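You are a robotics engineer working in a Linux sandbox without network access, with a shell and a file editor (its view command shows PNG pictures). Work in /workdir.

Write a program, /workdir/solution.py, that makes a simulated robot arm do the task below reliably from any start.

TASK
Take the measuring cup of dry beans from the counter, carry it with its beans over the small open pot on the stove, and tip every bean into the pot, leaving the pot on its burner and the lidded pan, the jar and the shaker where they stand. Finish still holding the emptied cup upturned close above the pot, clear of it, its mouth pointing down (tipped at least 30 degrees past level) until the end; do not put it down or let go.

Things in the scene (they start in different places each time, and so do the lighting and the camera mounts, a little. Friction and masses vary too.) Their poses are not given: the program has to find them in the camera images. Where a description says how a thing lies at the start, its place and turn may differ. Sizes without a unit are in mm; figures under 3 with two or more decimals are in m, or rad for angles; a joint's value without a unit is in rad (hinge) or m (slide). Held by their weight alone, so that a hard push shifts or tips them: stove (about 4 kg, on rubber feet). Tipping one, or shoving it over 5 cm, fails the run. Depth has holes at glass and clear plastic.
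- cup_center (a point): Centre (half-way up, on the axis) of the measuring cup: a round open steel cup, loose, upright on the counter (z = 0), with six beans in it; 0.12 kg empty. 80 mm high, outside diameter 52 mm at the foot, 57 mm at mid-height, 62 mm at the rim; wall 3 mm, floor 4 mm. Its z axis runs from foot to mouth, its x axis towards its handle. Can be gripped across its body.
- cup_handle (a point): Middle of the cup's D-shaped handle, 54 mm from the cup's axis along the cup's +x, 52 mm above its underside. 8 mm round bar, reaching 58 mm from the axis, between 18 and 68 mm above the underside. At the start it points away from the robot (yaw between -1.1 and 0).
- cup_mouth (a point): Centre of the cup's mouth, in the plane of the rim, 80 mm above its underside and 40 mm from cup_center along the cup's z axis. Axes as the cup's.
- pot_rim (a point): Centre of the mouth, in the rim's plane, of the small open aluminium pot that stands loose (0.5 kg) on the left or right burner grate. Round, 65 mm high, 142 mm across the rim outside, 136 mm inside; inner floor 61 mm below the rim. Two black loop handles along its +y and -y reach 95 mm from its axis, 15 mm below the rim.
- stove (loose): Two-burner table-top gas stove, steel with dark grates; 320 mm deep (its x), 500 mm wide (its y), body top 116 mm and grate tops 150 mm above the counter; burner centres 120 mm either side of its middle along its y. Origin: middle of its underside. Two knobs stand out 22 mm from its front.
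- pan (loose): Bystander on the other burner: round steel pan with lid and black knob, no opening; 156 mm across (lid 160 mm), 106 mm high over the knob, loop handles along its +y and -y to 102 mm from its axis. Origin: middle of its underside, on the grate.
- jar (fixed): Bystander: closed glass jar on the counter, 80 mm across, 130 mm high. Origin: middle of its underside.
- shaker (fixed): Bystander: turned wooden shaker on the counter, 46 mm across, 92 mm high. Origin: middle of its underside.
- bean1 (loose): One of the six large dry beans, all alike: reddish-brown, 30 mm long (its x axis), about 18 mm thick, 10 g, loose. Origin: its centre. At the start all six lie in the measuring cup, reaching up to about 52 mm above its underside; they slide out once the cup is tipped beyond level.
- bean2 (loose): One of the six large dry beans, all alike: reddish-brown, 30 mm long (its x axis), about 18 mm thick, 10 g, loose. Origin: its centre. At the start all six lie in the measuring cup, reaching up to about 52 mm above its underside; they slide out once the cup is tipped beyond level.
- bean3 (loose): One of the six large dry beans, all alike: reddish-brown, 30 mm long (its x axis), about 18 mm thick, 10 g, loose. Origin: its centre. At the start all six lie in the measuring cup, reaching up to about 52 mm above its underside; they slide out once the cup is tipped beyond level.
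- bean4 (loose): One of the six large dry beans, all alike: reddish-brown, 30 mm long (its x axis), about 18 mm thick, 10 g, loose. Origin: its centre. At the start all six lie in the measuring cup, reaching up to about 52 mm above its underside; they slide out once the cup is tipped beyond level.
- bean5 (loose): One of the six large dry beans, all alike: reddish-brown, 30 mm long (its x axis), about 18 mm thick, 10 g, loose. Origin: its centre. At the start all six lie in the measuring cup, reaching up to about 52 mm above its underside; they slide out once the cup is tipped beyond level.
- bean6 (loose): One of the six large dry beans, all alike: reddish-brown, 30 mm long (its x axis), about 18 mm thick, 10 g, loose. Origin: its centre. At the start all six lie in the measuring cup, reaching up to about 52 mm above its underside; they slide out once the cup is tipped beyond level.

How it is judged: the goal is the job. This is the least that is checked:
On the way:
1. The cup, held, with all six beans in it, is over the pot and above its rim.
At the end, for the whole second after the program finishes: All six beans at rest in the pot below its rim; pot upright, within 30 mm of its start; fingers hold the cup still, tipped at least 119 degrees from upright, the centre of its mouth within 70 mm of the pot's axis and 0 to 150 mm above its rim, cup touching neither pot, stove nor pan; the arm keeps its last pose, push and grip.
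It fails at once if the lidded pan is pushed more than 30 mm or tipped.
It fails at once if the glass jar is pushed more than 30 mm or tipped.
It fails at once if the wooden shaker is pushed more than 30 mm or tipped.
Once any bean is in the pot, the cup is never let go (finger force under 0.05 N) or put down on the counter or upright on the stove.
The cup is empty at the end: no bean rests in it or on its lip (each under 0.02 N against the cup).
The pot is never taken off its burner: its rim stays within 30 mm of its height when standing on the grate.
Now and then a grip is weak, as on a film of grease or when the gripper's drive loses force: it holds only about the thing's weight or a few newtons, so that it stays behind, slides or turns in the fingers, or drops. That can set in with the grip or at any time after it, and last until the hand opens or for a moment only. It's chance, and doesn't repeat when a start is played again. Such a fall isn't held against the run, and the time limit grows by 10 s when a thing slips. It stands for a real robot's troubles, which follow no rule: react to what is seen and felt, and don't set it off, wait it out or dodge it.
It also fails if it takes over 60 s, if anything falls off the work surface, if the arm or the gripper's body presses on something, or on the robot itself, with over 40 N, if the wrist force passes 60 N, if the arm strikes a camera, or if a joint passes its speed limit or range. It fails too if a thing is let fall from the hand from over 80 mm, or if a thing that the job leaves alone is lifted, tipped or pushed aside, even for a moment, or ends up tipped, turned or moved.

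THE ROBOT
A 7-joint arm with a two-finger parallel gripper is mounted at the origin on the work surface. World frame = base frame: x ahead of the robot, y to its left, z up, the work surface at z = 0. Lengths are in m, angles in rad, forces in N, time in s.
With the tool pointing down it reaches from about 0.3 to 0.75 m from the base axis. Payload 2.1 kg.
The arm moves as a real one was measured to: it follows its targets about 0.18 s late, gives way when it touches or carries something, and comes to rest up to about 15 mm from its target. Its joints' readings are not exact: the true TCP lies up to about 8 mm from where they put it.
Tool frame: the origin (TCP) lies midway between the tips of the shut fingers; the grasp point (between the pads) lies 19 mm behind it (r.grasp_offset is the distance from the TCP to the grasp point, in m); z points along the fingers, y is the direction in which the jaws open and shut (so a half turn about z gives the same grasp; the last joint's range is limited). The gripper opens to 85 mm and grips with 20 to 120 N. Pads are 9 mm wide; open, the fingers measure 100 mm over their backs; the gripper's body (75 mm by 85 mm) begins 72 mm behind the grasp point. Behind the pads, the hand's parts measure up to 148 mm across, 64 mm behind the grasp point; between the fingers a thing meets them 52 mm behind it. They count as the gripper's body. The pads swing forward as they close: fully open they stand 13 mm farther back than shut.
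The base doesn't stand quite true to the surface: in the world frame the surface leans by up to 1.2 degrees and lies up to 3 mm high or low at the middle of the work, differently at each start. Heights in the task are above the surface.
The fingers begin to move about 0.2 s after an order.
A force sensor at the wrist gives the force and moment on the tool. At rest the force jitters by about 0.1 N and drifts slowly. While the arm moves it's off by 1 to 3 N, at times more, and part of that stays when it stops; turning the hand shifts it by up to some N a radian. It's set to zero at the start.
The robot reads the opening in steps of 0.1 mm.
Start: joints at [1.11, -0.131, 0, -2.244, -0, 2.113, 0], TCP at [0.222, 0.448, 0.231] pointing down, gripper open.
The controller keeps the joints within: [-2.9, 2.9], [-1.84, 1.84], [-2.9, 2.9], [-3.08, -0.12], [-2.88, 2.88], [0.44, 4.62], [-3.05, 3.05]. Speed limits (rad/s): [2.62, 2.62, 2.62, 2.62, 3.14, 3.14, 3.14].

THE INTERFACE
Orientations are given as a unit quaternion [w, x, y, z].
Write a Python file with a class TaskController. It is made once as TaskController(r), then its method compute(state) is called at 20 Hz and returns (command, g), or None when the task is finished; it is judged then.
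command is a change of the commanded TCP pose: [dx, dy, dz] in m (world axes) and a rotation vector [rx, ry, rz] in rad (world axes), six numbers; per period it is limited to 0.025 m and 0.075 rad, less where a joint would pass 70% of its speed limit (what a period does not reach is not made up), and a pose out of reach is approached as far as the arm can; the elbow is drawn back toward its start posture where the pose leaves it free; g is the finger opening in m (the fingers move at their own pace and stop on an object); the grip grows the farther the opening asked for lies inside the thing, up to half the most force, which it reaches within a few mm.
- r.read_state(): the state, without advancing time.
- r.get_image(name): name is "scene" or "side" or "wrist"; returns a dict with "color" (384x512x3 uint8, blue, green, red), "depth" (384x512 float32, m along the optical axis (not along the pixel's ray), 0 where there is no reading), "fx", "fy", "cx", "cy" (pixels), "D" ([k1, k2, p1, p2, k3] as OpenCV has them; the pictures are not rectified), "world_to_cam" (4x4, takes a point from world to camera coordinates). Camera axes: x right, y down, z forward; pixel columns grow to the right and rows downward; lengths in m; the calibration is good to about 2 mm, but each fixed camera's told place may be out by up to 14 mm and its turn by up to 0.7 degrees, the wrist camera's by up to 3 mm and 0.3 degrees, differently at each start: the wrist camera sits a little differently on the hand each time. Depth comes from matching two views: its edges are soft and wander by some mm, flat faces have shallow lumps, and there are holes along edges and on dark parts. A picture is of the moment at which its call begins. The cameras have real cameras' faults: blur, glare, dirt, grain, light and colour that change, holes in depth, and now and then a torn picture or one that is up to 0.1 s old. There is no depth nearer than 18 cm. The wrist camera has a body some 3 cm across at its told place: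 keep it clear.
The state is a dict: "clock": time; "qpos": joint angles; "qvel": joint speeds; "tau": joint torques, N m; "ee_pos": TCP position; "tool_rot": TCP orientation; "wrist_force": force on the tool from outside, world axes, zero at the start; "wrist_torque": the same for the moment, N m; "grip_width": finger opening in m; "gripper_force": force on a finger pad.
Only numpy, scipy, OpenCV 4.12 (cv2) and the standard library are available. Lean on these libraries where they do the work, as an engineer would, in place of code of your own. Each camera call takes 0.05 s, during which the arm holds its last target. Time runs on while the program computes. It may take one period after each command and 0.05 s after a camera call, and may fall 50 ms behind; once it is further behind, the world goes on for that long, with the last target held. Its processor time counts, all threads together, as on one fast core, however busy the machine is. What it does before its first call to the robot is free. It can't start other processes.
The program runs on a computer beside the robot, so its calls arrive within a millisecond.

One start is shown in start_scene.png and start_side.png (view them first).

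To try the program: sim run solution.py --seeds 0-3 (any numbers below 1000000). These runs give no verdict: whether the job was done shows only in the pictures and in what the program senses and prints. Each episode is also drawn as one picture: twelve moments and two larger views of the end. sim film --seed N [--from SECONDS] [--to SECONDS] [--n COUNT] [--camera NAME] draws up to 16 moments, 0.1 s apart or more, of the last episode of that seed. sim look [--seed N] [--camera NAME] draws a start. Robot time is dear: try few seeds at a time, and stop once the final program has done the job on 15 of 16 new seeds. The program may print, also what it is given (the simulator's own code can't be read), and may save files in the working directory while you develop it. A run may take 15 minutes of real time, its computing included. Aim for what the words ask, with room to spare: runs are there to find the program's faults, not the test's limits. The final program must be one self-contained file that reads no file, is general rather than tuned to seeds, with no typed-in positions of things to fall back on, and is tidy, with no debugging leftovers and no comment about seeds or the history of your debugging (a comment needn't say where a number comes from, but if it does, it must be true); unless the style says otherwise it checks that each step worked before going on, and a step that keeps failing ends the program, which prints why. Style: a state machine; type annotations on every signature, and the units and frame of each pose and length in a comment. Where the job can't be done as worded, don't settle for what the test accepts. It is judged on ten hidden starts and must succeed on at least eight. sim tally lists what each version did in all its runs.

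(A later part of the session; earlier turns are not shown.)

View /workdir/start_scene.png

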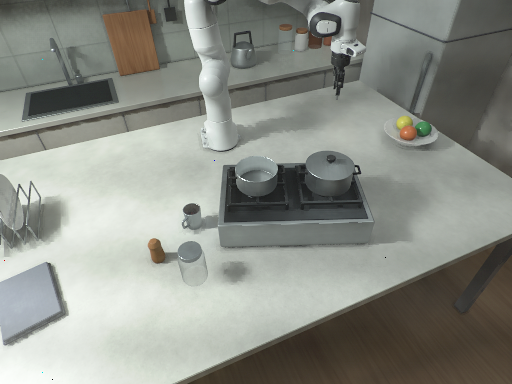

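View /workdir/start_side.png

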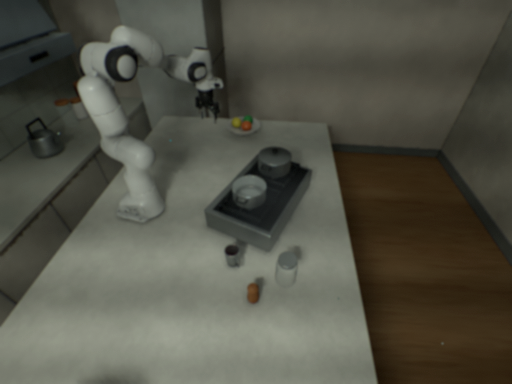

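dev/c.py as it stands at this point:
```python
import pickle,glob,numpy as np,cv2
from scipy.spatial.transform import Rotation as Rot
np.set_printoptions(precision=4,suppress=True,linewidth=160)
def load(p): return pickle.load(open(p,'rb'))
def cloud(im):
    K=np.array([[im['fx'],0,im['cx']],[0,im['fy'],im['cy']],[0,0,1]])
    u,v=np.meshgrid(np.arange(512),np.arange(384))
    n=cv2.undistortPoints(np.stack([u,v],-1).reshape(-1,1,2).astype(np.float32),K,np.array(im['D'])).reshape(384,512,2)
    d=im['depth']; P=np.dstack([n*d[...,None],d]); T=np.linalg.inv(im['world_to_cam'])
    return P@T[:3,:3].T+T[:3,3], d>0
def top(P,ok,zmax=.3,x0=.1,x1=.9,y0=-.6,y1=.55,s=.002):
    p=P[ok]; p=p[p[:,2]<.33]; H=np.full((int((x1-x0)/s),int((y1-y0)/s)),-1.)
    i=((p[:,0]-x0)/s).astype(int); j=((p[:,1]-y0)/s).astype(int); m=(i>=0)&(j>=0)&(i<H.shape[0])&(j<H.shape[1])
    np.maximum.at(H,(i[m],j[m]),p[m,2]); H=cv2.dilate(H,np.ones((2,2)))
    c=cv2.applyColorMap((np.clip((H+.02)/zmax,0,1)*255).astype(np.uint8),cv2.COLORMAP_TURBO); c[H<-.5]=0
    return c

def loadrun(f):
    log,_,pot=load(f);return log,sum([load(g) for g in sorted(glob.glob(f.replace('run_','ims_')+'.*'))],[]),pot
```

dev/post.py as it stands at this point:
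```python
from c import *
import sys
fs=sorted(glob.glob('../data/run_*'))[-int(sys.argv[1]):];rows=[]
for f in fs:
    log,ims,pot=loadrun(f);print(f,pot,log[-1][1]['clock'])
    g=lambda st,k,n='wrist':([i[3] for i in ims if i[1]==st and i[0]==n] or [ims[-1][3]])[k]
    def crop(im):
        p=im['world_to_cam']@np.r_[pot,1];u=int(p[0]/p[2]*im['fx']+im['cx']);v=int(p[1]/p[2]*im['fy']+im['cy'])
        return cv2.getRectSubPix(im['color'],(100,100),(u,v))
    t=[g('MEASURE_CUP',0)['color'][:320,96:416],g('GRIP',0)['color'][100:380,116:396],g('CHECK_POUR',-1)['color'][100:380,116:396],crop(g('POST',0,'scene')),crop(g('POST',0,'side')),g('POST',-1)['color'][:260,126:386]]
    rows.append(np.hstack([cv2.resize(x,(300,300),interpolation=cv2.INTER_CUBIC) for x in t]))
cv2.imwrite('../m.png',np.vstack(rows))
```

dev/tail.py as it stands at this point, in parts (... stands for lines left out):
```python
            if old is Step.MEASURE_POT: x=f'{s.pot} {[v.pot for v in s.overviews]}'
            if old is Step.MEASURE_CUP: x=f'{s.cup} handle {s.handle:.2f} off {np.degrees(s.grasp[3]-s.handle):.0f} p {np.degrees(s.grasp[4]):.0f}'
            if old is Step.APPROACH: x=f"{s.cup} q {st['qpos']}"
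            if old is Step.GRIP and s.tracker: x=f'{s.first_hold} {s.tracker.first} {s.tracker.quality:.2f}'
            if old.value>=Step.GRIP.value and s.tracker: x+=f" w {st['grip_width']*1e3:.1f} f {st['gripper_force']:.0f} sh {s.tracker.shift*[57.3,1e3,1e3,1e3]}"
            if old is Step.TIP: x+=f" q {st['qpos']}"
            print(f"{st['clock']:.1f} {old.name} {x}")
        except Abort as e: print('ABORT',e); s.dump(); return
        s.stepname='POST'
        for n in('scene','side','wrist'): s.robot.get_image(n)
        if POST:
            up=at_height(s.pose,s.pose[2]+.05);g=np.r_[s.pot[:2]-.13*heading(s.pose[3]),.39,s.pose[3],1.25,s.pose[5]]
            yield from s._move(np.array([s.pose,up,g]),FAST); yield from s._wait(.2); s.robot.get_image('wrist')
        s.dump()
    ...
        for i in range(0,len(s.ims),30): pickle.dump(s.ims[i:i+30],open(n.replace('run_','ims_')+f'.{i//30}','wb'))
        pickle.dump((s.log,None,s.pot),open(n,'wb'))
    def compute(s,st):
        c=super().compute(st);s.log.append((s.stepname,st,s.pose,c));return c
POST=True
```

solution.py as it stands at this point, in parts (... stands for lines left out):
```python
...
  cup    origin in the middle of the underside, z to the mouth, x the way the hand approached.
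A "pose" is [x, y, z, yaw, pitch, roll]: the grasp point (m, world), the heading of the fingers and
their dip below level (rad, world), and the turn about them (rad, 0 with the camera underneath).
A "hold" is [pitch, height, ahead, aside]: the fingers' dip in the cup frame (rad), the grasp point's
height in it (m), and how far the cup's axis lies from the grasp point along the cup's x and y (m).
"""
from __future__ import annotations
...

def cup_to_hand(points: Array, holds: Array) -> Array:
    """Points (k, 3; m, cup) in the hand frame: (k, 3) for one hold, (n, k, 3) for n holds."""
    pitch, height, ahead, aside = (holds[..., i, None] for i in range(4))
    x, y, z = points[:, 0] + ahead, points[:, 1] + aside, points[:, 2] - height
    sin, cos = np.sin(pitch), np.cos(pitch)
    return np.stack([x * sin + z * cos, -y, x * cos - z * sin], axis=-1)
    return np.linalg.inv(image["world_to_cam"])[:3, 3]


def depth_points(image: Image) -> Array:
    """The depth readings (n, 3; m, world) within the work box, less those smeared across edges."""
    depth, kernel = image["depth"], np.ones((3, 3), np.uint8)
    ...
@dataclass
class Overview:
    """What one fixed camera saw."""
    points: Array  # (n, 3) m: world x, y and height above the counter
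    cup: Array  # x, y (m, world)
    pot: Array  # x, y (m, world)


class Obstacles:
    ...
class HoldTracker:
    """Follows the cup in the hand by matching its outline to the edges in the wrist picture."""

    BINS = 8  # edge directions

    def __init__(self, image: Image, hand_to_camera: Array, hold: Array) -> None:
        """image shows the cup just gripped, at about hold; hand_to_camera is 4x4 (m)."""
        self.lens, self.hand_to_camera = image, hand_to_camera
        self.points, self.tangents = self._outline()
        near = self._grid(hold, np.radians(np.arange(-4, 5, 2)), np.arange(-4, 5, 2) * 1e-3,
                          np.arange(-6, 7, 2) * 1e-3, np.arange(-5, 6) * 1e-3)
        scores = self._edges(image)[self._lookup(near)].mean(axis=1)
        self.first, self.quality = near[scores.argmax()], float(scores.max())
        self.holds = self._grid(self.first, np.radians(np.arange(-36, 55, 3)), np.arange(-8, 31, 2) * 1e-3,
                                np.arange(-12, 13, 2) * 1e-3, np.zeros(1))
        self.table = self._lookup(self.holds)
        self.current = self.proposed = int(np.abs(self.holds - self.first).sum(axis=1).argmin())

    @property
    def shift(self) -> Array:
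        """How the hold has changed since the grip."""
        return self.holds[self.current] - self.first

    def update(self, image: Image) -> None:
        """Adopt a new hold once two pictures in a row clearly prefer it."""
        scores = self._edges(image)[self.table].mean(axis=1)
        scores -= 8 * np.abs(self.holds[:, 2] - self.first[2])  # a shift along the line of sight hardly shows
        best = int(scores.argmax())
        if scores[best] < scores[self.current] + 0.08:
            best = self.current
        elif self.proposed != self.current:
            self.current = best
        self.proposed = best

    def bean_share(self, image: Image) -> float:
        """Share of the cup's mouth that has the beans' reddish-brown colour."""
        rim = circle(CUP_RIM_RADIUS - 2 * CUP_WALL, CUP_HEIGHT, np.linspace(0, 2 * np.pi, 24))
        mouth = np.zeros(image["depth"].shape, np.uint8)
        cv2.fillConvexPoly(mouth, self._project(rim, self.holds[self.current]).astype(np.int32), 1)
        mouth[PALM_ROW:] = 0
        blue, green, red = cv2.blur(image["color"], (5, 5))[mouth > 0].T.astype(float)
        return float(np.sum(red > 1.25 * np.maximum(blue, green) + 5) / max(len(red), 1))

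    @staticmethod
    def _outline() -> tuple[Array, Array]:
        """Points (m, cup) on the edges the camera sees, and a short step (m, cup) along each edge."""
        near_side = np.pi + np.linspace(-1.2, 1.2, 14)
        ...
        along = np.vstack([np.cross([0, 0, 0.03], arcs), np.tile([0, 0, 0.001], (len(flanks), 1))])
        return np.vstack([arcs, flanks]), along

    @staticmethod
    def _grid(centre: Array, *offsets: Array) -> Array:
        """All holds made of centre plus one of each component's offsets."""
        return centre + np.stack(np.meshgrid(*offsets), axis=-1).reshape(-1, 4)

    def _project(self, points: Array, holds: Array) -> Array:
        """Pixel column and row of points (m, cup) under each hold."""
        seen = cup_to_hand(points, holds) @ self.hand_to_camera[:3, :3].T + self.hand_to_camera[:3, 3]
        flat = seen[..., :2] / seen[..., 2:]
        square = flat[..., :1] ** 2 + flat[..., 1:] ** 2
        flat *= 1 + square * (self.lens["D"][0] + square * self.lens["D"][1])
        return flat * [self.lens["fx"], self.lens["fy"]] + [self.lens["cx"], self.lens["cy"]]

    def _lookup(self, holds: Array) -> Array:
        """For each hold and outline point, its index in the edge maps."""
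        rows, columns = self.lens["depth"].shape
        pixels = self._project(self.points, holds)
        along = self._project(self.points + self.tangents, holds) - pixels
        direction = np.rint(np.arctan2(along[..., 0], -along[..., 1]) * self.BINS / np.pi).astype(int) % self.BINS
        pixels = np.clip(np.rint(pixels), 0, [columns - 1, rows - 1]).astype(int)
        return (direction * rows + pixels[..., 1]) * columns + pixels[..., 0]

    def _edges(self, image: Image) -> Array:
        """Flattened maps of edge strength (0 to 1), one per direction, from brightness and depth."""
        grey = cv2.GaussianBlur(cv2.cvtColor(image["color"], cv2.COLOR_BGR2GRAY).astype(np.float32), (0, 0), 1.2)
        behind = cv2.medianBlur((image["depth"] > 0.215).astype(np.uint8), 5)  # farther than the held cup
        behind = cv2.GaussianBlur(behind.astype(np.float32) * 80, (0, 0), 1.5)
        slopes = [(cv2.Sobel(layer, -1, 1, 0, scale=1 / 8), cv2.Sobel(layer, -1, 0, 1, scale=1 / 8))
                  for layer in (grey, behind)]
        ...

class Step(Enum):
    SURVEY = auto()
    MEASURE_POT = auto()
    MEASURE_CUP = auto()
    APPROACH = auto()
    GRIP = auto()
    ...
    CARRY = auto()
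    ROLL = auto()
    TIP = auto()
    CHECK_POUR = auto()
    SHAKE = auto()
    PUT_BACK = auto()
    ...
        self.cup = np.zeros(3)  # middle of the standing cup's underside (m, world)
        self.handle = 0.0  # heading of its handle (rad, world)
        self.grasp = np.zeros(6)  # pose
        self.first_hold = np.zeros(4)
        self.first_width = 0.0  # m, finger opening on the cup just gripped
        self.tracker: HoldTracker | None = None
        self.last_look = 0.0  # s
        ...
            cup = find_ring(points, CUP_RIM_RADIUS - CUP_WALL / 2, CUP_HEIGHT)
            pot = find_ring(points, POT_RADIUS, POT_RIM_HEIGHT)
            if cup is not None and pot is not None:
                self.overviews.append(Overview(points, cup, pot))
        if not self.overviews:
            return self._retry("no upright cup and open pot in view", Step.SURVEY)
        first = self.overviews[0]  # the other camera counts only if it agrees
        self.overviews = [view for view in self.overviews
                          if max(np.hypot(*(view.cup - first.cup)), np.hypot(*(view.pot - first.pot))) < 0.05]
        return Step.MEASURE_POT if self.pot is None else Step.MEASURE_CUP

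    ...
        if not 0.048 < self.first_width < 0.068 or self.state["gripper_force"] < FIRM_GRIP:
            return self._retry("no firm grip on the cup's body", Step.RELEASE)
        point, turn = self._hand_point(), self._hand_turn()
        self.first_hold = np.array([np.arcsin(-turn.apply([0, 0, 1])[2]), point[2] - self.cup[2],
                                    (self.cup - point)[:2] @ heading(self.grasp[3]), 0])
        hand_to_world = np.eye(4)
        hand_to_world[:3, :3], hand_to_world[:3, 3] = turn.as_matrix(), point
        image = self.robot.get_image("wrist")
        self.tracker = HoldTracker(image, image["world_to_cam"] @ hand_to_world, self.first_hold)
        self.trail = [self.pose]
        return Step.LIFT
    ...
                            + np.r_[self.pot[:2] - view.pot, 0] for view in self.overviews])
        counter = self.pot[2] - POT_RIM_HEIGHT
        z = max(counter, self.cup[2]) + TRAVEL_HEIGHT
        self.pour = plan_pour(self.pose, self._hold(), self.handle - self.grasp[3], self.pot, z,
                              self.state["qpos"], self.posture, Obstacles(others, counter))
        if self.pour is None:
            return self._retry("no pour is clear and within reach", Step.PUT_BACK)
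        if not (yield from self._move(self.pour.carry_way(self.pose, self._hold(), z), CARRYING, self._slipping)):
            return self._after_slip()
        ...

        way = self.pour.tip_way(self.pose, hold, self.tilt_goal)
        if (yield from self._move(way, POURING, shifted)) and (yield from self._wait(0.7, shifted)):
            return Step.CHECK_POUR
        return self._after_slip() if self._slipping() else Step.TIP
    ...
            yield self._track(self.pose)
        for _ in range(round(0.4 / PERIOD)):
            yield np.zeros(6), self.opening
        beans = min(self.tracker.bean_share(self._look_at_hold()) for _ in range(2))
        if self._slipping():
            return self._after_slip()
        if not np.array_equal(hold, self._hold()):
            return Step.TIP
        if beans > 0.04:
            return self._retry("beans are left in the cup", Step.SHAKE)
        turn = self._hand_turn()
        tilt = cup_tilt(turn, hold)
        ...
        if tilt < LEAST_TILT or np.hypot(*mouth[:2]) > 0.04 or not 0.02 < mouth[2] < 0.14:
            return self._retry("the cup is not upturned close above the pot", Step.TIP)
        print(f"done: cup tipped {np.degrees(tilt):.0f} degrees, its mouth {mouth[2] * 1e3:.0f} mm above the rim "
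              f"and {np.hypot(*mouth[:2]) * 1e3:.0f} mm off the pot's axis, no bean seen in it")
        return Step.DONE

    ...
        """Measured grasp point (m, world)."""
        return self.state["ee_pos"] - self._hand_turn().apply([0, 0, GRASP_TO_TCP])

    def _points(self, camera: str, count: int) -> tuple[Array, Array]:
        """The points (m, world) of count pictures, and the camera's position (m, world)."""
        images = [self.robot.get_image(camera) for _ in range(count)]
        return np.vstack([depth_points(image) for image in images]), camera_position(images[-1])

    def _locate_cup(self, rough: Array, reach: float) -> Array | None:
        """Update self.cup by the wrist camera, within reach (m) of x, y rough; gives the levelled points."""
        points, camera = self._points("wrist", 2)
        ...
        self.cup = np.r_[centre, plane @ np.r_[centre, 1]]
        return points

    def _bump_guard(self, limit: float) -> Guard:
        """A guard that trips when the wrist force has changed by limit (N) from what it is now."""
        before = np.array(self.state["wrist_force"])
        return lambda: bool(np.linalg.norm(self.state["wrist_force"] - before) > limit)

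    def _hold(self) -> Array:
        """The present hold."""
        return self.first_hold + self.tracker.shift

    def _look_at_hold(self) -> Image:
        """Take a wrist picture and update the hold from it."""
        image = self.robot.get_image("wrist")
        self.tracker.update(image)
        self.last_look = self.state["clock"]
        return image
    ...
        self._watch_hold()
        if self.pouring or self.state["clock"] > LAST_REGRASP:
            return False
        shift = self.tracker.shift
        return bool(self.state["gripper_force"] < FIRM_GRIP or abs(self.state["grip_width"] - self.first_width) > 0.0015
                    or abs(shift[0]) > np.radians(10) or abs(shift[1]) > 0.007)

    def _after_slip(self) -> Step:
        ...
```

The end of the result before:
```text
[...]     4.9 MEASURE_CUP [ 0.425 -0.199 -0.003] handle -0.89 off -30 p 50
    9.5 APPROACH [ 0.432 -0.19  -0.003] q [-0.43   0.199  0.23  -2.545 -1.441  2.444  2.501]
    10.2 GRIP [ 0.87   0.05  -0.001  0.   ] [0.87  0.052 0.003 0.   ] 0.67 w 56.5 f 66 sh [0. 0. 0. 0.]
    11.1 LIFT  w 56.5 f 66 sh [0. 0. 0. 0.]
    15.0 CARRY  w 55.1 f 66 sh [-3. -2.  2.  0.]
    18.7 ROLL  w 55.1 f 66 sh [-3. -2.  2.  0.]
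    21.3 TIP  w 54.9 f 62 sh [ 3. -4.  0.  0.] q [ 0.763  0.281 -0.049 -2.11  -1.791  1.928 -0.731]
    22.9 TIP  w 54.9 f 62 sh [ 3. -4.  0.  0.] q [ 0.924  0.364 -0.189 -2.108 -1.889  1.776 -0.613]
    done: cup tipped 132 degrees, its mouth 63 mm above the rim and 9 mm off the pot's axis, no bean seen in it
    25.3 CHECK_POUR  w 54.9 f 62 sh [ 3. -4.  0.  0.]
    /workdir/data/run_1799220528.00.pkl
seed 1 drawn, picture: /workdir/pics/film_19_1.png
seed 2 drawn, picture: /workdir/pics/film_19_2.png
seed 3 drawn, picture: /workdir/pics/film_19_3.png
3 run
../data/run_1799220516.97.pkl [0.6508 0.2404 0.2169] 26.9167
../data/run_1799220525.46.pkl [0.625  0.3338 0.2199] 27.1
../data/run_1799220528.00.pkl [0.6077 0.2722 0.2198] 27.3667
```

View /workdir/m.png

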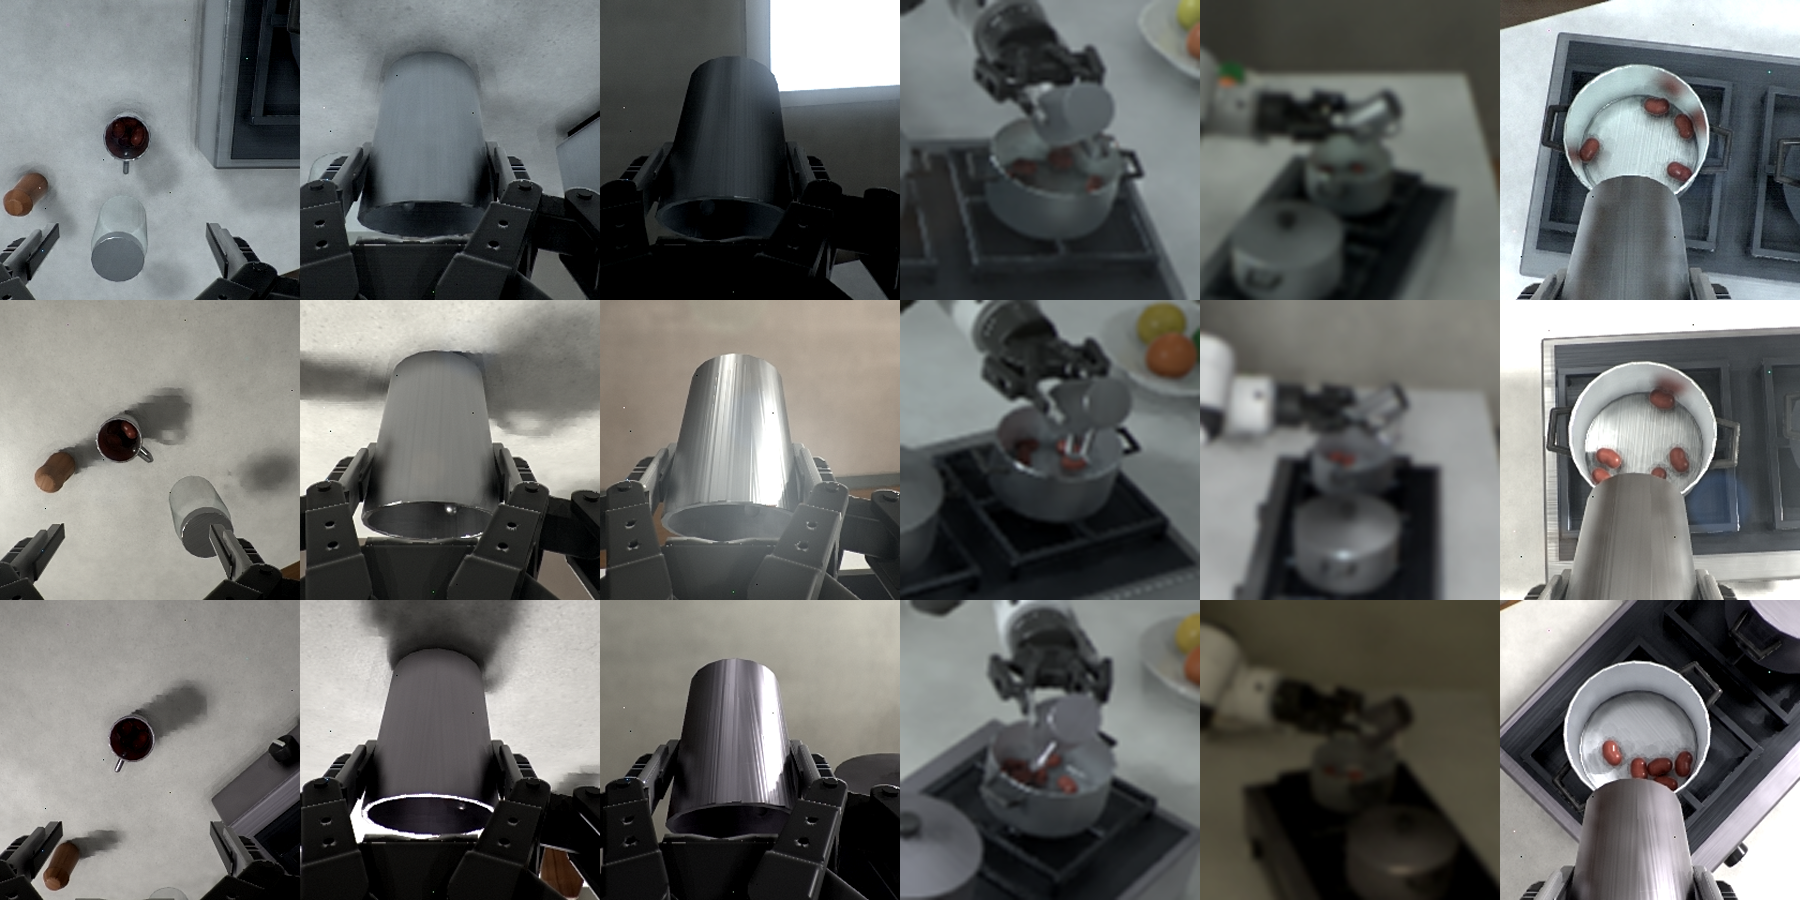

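```bash
cd /workdir/dev; cat > tr.py <<'E'
import sys; sys.path.insert(0,'..')
from c import *
import solution as S
rows=[]
for f in sys.argv[1:]:
  log,ims,pot=loadrun(f);w=None;print(f)
  for n,s,p,c in log:
    if n not in('SURVEY','MEASURE_POT','MEASURE_CUP','APPROACH','POST') and (w is None or abs(s['grip_width']-w[0])>.00015 or abs(s['gripper_force']-w[1])>4):
        w=s['grip_width'],s['gripper_force'];print(' ',round(s['clock'],2),n,round(w[0]*1e3,1),round(w[1],1),round(s['ee_pos'][2],3),end=';')
  E=[np.linalg.norm(s['ee_pos']-Rot.from_quat(s['tool_rot'],scalar_first=True).apply([0,0,.0187])-p[:3]) for n,s,p,c in log if n in('TIP','CHECK_POUR')];print('\n err',(np.array(E[::5])*1e3).round())
  I=[i for i in ims if i[1] in('GRIP','LIFT','CARRY','ROLL','TIP','CHECK_POUR','PUT_BACK') and i[0]=='wrist'];o=[]
  for _,n,s,im in I:
    if n=='GRIP':
        R=Rot.from_quat(s['tool_rot'],scalar_first=True);T=np.eye(4);T[:3,:3]=R.as_matrix();T[:3,3]=s['ee_pos']-R.apply([0,0,.0187])
        tr=S.HoldTracker(im,im['world_to_cam']@T,np.array([np.arcsin(-T[2,2]),.0505,-.001,0]));print(tr.first)
    tr.update(im);v=(255*(im['color']/255.)**.6).astype(np.uint8)
    for u in tr._project(tr.points,tr.holds[tr.current]): cv2.circle(v,tuple(np.rint(u).astype(int)),1,(0,200,0),-1)
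    v=v[120:350,150:350].copy();cv2.putText(v,f"{s['clock']:.1f} {(tr.shift*[57.3,1e3,1e3,1e3])[:3].round().astype(int)} {tr.bean_share(im):.2f}",(2,12),0,.42,(0,0,255));o.append(v)
  o=[o[int(i)] for i in np.linspace(0,len(o)-1,20)];rows+=[np.hstack(o[:10]),np.hstack(o[10:])]
cv2.imwrite('../m.png',np.vstack(rows))
E
python3 tr.py ../data/run_*
```

View /workdir/m.png

```text
../data/run_1799220516.97.pkl
  10.36 GRIP 85.0 0.0 0.036;  10.61 GRIP 79.1 0.0 0.036;  10.66 GRIP 71.6 0.0 0.036;  10.71 GRIP 64.1 0.1 0.036;  10.76 GRIP 57.1 41.7 0.037;  10.81 GRIP 56.1 65.6 0.038;  21.67 TIP 55.9 62.9 0.295;
 err [ 0.  0. 11.  7.  4.  6.  4.  2.  8.  2.  1.  1.  2.  3.  2.  2.  2.  1.  2.]
[ 0.8365  0.0485 -0.007  -0.003 ]
../data/run_1799220525.46.pkl
  10.65 GRIP 85.0 0.0 0.029;  10.9 GRIP 79.1 0.0 0.03;  10.95 GRIP 71.6 0.0 0.03;  11.0 GRIP 64.1 0.0 0.03;  11.05 GRIP 57.0 41.8 0.03;  11.1 GRIP 56.4 63.7 0.031;
 err [1. 1. 9. 7. 6. 6. 4. 1. 3. 2. 2. 2. 3. 2. 2.]
[0.8712 0.0505 0.003  0.    ]
../data/run_1799220528.00.pkl
  9.47 GRIP 85.0 0.0 0.032;  9.72 GRIP 79.1 0.0 0.032;  9.77 GRIP 71.6 0.0 0.032;  9.82 GRIP 64.1 0.0 0.032;  9.87 GRIP 57.2 49.5 0.032;  9.92 GRIP 56.5 65.5 0.033;  11.32 CARRY 55.1 66.0 0.045;  20.92 TIP 54.9 62.4 0.293;
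 err [0. 1. 7. 7. 4. 5. 2. 4. 5. 2. 6. 3. 7. 3. 3. 3. 4. 2. 2. 1. 1. 1. 1.]
[0.8699 0.0525 0.003  0.    ]
```

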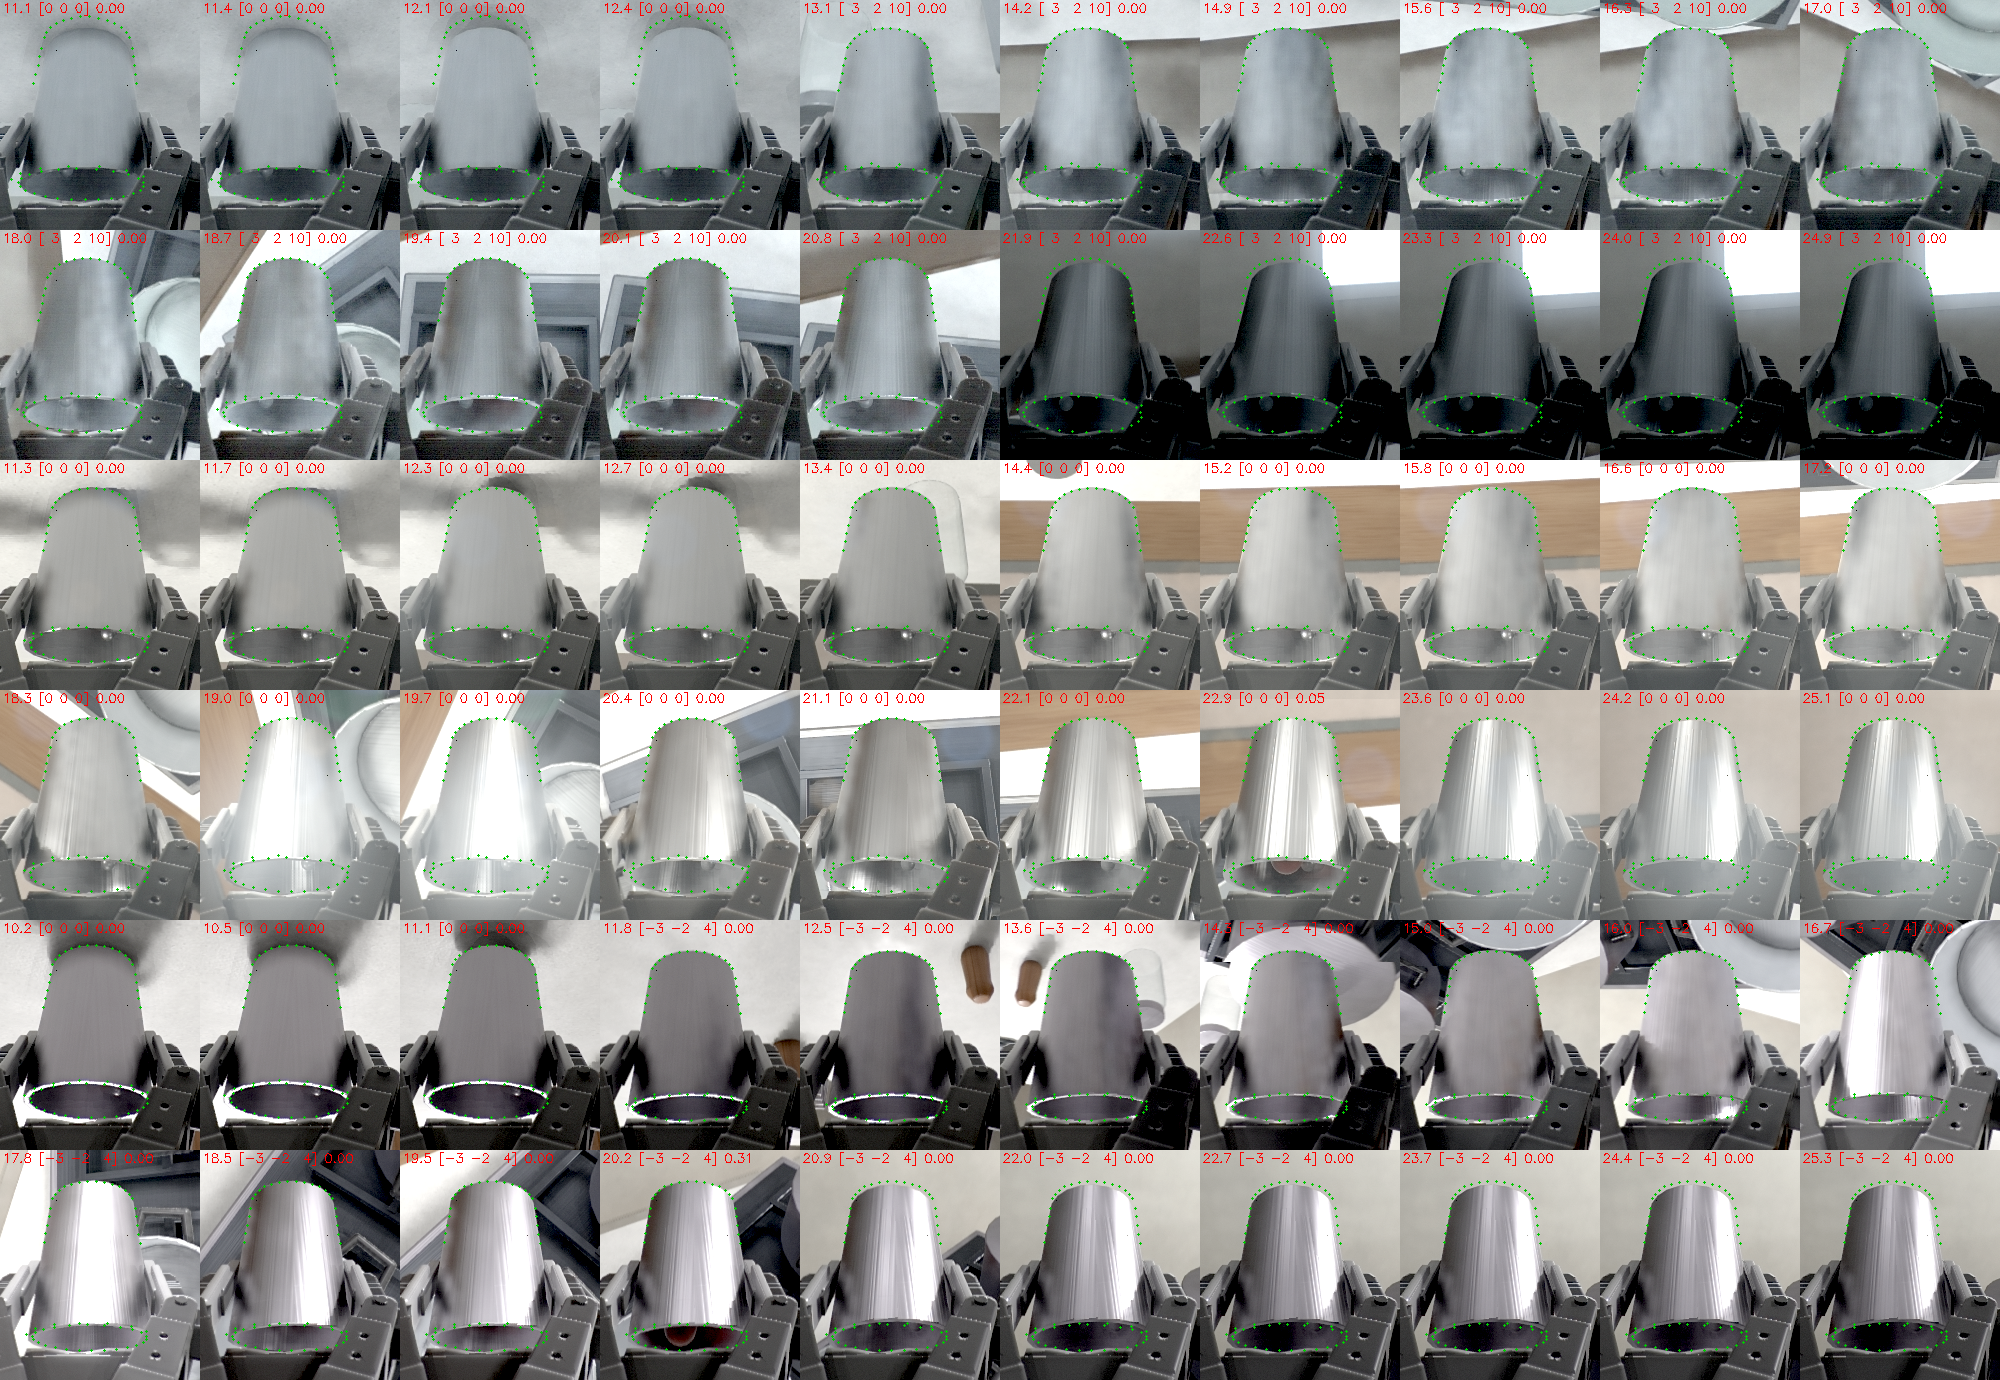

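```bash
cd /workdir; python3 - <<'E'
s=open('solution.py').read()
def rep(a,b):
    global s
    assert s.count(a)==1,(a,s.count(a)); s=s.replace(a,b)
a=s.index("    BINS = 8");b=s.index("    @staticmethod\n    def _outline")
s=s[:a]+'''    BINS = 8  # edge directions
    SIDESTEPS = np.arange(-7, 8)  # pixel columns, by which the camera's mount may put the outline off

    def __init__(self, image: Image, hand_to_camera: Array, hold: Array) -> None:
        """image is any wrist picture, hand_to_camera is 4x4 (m), hold is the hold at the grip."""
        self.lens, self.hand_to_camera, self.first = image, hand_to_camera, hold
        self.points, self.tangents = self._outline()
        shifts = np.meshgrid(np.radians(np.arange(-36, 55, 3)), np.arange(-10, 31, 2) * 1e-3, np.arange(-12, 15, 2) * 1e-3)
        self.holds = hold + np.stack(shifts, axis=-1).reshape(-1, 3)
        self.table = self._lookup(self.holds)
        self.current = self.proposed = int(np.abs(self.holds - hold).sum(axis=1).argmin())
        self.side_votes = np.zeros(len(self.SIDESTEPS))
        self.sidestep = 0  # pixel columns

    @property
    def hold(self) -> Array:
        """The present hold."""
        return self.holds[self.current]

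    def update(self, image: Image, lifted: bool) -> None:
        """Adopt a new hold once two pictures in a row clearly prefer it; depth helps once the cup is lifted."""
        edges = self._edges(image, lifted)
        scores = edges[self.table + self.sidestep].mean(axis=1)
        scores -= 6 * np.abs(self.holds[:, 2] - self.first[2])  # a shift along the line of sight hardly shows
        best = int(scores.argmax())
        self.side_votes += edges[self.table[best] + self.SIDESTEPS[:, None]].mean(axis=1)
        self.sidestep = self.SIDESTEPS[self.side_votes.argmax()]
        if scores[best] < scores[self.current] + 0.07:
            best = self.current
        elif self.proposed != self.current:
            self.current = best
        self.proposed = best

    def mouth_outline(self) -> Array:
        """Pixels round the part of the cup's mouth that the wrist camera sees."""
        rim = circle(CUP_RIM_RADIUS - 2 * CUP_WALL, CUP_HEIGHT, np.linspace(0, 2 * np.pi, 24))
        return np.minimum(self._project(rim, self.hold) + [self.sidestep, 0], [np.inf, PALM_ROW])

'''+s[b:]
a=s.index("    @staticmethod\n    def _grid");b=s.index("    def _project")
s=s[:a]+s[b:]
a=s.index("        seen = cup_to_hand(points, holds)");b=s.index("    def _lookup")
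s=s[:a]+"        return project(cup_to_hand(points, holds), self.hand_to_camera, self.lens)\n\n"+s[b:]
rep("pixels = np.clip(np.rint(pixels), 0, [columns - 1, rows - 1]).astype(int)","pixels = np.clip(np.rint(pixels), 1, [columns - 2, rows - 2]).astype(int)")
rep("def _edges(self, image: Image) -> Array:","def _edges(self, image: Image, use_depth: bool) -> Array:")
rep("behind.astype(np.float32) * 80,","behind.astype(np.float32) * 80 * use_depth,")
rep('''def depth_points(''','''def project(points: Array, to_camera: Array, image: Image) -> Array:
    """Pixel column and row in image of points (..., 3; m) in the frame that the 4x4 to_camera starts from."""
    seen = points @ to_camera[:3, :3].T + to_camera[:3, 3]
    flat = seen[..., :2] / seen[..., 2:]
    square = flat[..., :1] ** 2 + flat[..., 1:] ** 2
    flat *= 1 + square * (image["D"][0] + square * image["D"][1])
    return flat * [image["fx"], image["fy"]] + [image["cx"], image["cy"]]


def bean_share(image: Image, outline: Array) -> float:
    """Share of the picture within the convex outline (pixels) that has the beans' reddish-brown colour."""
    inside = np.zeros(image["depth"].shape, np.uint8)
    cv2.fillConvexPoly(inside, np.rint(outline).astype(np.int32), 1)
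    blue, green, red = cv2.blur(image["color"], (3, 3))[inside > 0].T.astype(float)
    return float(np.sum(red > 1.2 * np.maximum(blue, green) + 5) / max(len(red), 1))


def depth_points(''')
# hold has three parts
rep('''A "hold" is [pitch, height, ahead, aside]: the fingers' dip in the cup frame (rad), the grasp point's
height in it (m), and how far the cup's axis lies from the grasp point along the cup's x and y (m).''','''A "hold" is [pitch, height, ahead]: the fingers' dip in the cup frame (rad), the grasp point's height
in it (m), and how far the cup's axis lies beyond the grasp point along the cup's x (m).''')
rep("pitch, height, ahead, aside = (holds[..., i, None] for i in range(4))\n    x, y, z = points[:, 0] + ahead, points[:, 1] + aside, points[:, 2] - height",
    "pitch, height, ahead = (holds[..., i, None] for i in range(3))\n    x, y, z = np.broadcast_arrays(points[:, 0] + ahead, points[:, 1], points[:, 2] - height)")
rep("        self.first_hold = np.zeros(4)\n","")
rep("""        self.first_hold = np.array([np.arcsin(-turn.apply([0, 0, 1])[2]), point[2] - self.cup[2],
                                    (self.cup - point)[:2] @ heading(self.grasp[3]), 0])""","""        hold = np.array([np.arcsin(-turn.apply([0, 0, 1])[2]), point[2] - self.cup[2],
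                         (self.cup - point)[:2] @ heading(self.grasp[3])])""")
rep("hand_to_world, self.first_hold)","hand_to_world, hold)")
rep('''    def _hold(self) -> Array:
        """The present hold."""
        return self.first_hold + self.tracker.shift

''','')
s=s.replace("self._hold()","self.tracker.hold")
rep("self.tracker.update(image)","self.tracker.update(image, lifted=self._hand_point()[2] > self.grasp[2] + 0.05)")
rep("shift = self.tracker.shift","shift = self.tracker.hold - self.tracker.first")
rep("abs(shift[1]) > 0.007","abs(shift[1]) > 0.009")
rep("""        beans = min(self.tracker.bean_share(self._look_at_hold()) for _ in range(2))
""","""        in_cup = min(bean_share(self._look_at_hold(), self.tracker.mouth_outline()) for _ in range(2))
        in_pot = max(self._beans_in_pot(view) for view in self.overviews)
""")
rep("""        if beans > 0.04:
            return self._retry("beans are left in the cup", Step.SHAKE)""","""        if in_cup > 0.04 or in_pot < 0.01:
            return self._retry("beans seen in the cup, or none in the pot", Step.SHAKE)""")
rep('''    def _bump_guard(''','''    def _beans_in_pot(self, view: Overview) -> float:
        """Share of the pot's mouth that has the beans' colour, for one fixed camera."""
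        image = self.robot.get_image(view.camera)
        rim = np.c_[view.pot + POT_RADIUS * heading(np.linspace(0, 2 * np.pi, 24)), np.full(24, view.rim_z)]
        return bean_share(image, project(rim, image["world_to_cam"], image))

    def _bump_guard(''')
rep('''    points: Array  # (n, 3) m: world x, y and height above the counter
    cup: Array  # x, y (m, world)
    pot: Array  # x, y (m, world)
''','''    camera: str
    points: Array  # (n, 3) m: world x, y and height above the counter
    cup: Array  # x, y (m, world)
    pot: Array  # x, y (m, world)
    rim_z: float  # of the pot (m, world)
''')
rep("Overview(points, cup, pot))","Overview(name, points, cup, pot, levelled[1] @ np.r_[pot, 1] + POT_RIM_HEIGHT))")
rep('''mm off the pot's axis, no bean seen in it")''','''mm off the pot's axis; beans seen in the pot, none in the cup")''')
open('solution.py','w').write(s)
t=open('dev/tail.py').read()
t=t.replace("x=f'{s.first_hold} {s.tracker.first} {s.tracker.quality:.2f}'","x=f'{s.tracker.first}'").replace("s.tracker.shift*[57.3,1e3,1e3,1e3]}","(s.tracker.hold-s.tracker.first)*[57.3,1e3,1e3]} side {s.tracker.sidestep}")
t=t.replace("        for n in('scene','side','wrist'): s.robot.get_image(n)\n","""        print('pot share',[round(s._beans_in_pot(v),3) for v in s.overviews])
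        for n in('scene','side','wrist'): s.robot.get_image(n)
""").replace("-.13*heading(s.pose[3]),.39,s.pose[3],1.25","-.15*heading(s.pose[3]),.39,s.pose[3],1.35")
t=t.replace("        c=super().compute(st);","""        if s.stepname=='CHECK_POUR' and len(s.log)%4==0: s.robot.get_image('scene')
        c=super().compute(st);""")
t=t.replace("POST=True","""    def _slipping(s):
        if FAKE and s.stepname=='ROLL' and abs(s.pose[5])>3 and not s.info: s.info[1]=1; return True
        return super()._slipping()
POST=True;FAKE=False""")
open('dev/tail.py','w').write(t)
t=open('dev/tr.py').read()
t=t.replace(",-.001,0]))",",-.001]))").replace("tr.update(im)","tr.update(im,s['ee_pos'][2]>.085)").replace("tr.holds[tr.current])","tr.hold)+[tr.sidestep,0]").replace("(tr.shift*[57.3,1e3,1e3,1e3])[:3]","((tr.hold-tr.first)*[57.3,1e3,1e3])").replace("tr.bean_share(im)","S.bean_share(im,tr.mouth_outline())")
open('dev/tr.py','w').write(t)
E
cd dev; python3 tr.py ../data/run_* >/dev/null; cp ../m.png ../m2.png; cd ..; (cat solution.py dev/tail.py; echo FAKE=True) > dev/d.py; sim run dev/d.py --seeds 6-6; cd dev; python3 post.py 1
```

View /workdir/m2.png

View /workdir/m.png

```text
seed 6: ran (51.07 s, 0.32 s of it while the program computed)
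  peaks (forces smoothed over 0.04 s; joint_speed as a share of its limit): {'wrist_N': 11.98, 'joint_speed': 0.67}
  printed:
    0.1 SURVEY 
    3.0 MEASURE_POT [ 0.62  -0.039  0.22 ] [array([ 0.62, -0.03]), array([ 0.628, -0.018])]
    5.3 MEASURE_CUP [ 0.503 -0.299  0.004] handle -1.10 off 18 p 60
    9.2 APPROACH [ 0.507 -0.289  0.003] q [-0.626  0.354 -0.001 -2.28  -1.666  3.059  1.805]
    9.9 GRIP [ 1.047  0.052 -0.001] w 57.2 f 64 sh [0. 0. 0.] side 0
    10.9 LIFT  w 57.2 f 64 sh [0. 0. 2.] side -1
    13.8 CARRY  w 57.2 f 64 sh [0. 0. 2.] side -1
    17.1 s: the cup slipped; going to PUT_BACK
    17.1 ROLL  w 57.2 f 64 sh [0. 0. 2.] side -1
    23.9 PUT_BACK  w 57.2 f 65 sh [0. 0. 2.] side -1
    26.2 RELEASE  w 85.0 f 0 sh [0. 0. 2.] side -1
    26.3 SURVEY 
    28.4 MEASURE_CUP [ 0.509 -0.298  0.004] handle -1.05 off 54 p 50
    33.3 APPROACH [ 0.513 -0.288  0.004] q [-0.129  0.364 -0.379 -2.305  2.046  2.752 -2.293]
    34.0 GRIP [ 0.871  0.049 -0.001] w 55.7 f 65 sh [0. 0. 0.] side 0
    35.0 LIFT  w 55.7 f 65 sh [0. 0. 2.] side 0
    37.9 CARRY  w 55.7 f 64 sh [0. 0. 2.] side 1
    41.5 ROLL  w 55.7 f 65 sh [0. 0. 2.] side 0
    44.0 TIP  w 55.6 f 63 sh [3. 0. 6.] side 0 q [-0.078  0.085  0.251 -2.384 -2.113  2.081 -0.582]
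    45.6 TIP  w 55.6 f 63 sh [3. 0. 6.] side 0 q [ 0.11   0.139  0.116 -2.424 -2.208  1.83  -0.469]
    done: cup tipped 132 degrees, its mouth 61 mm above the rim and 10 mm off the pot's axis; beans seen in the pot, none in the cup
    47.2 CHECK_POUR  w 55.6 f 63 sh [3. 0. 6.] side 1
    pot share [0.171, 0.114]
    /workdir/data/run_1799220802.95.pkl
seed 6 drawn, picture: /workdir/pics/film_20_6.png
1 run
../data/run_1799220802.95.pkl [ 0.6196 -0.0386  0.2204] 49.6
```

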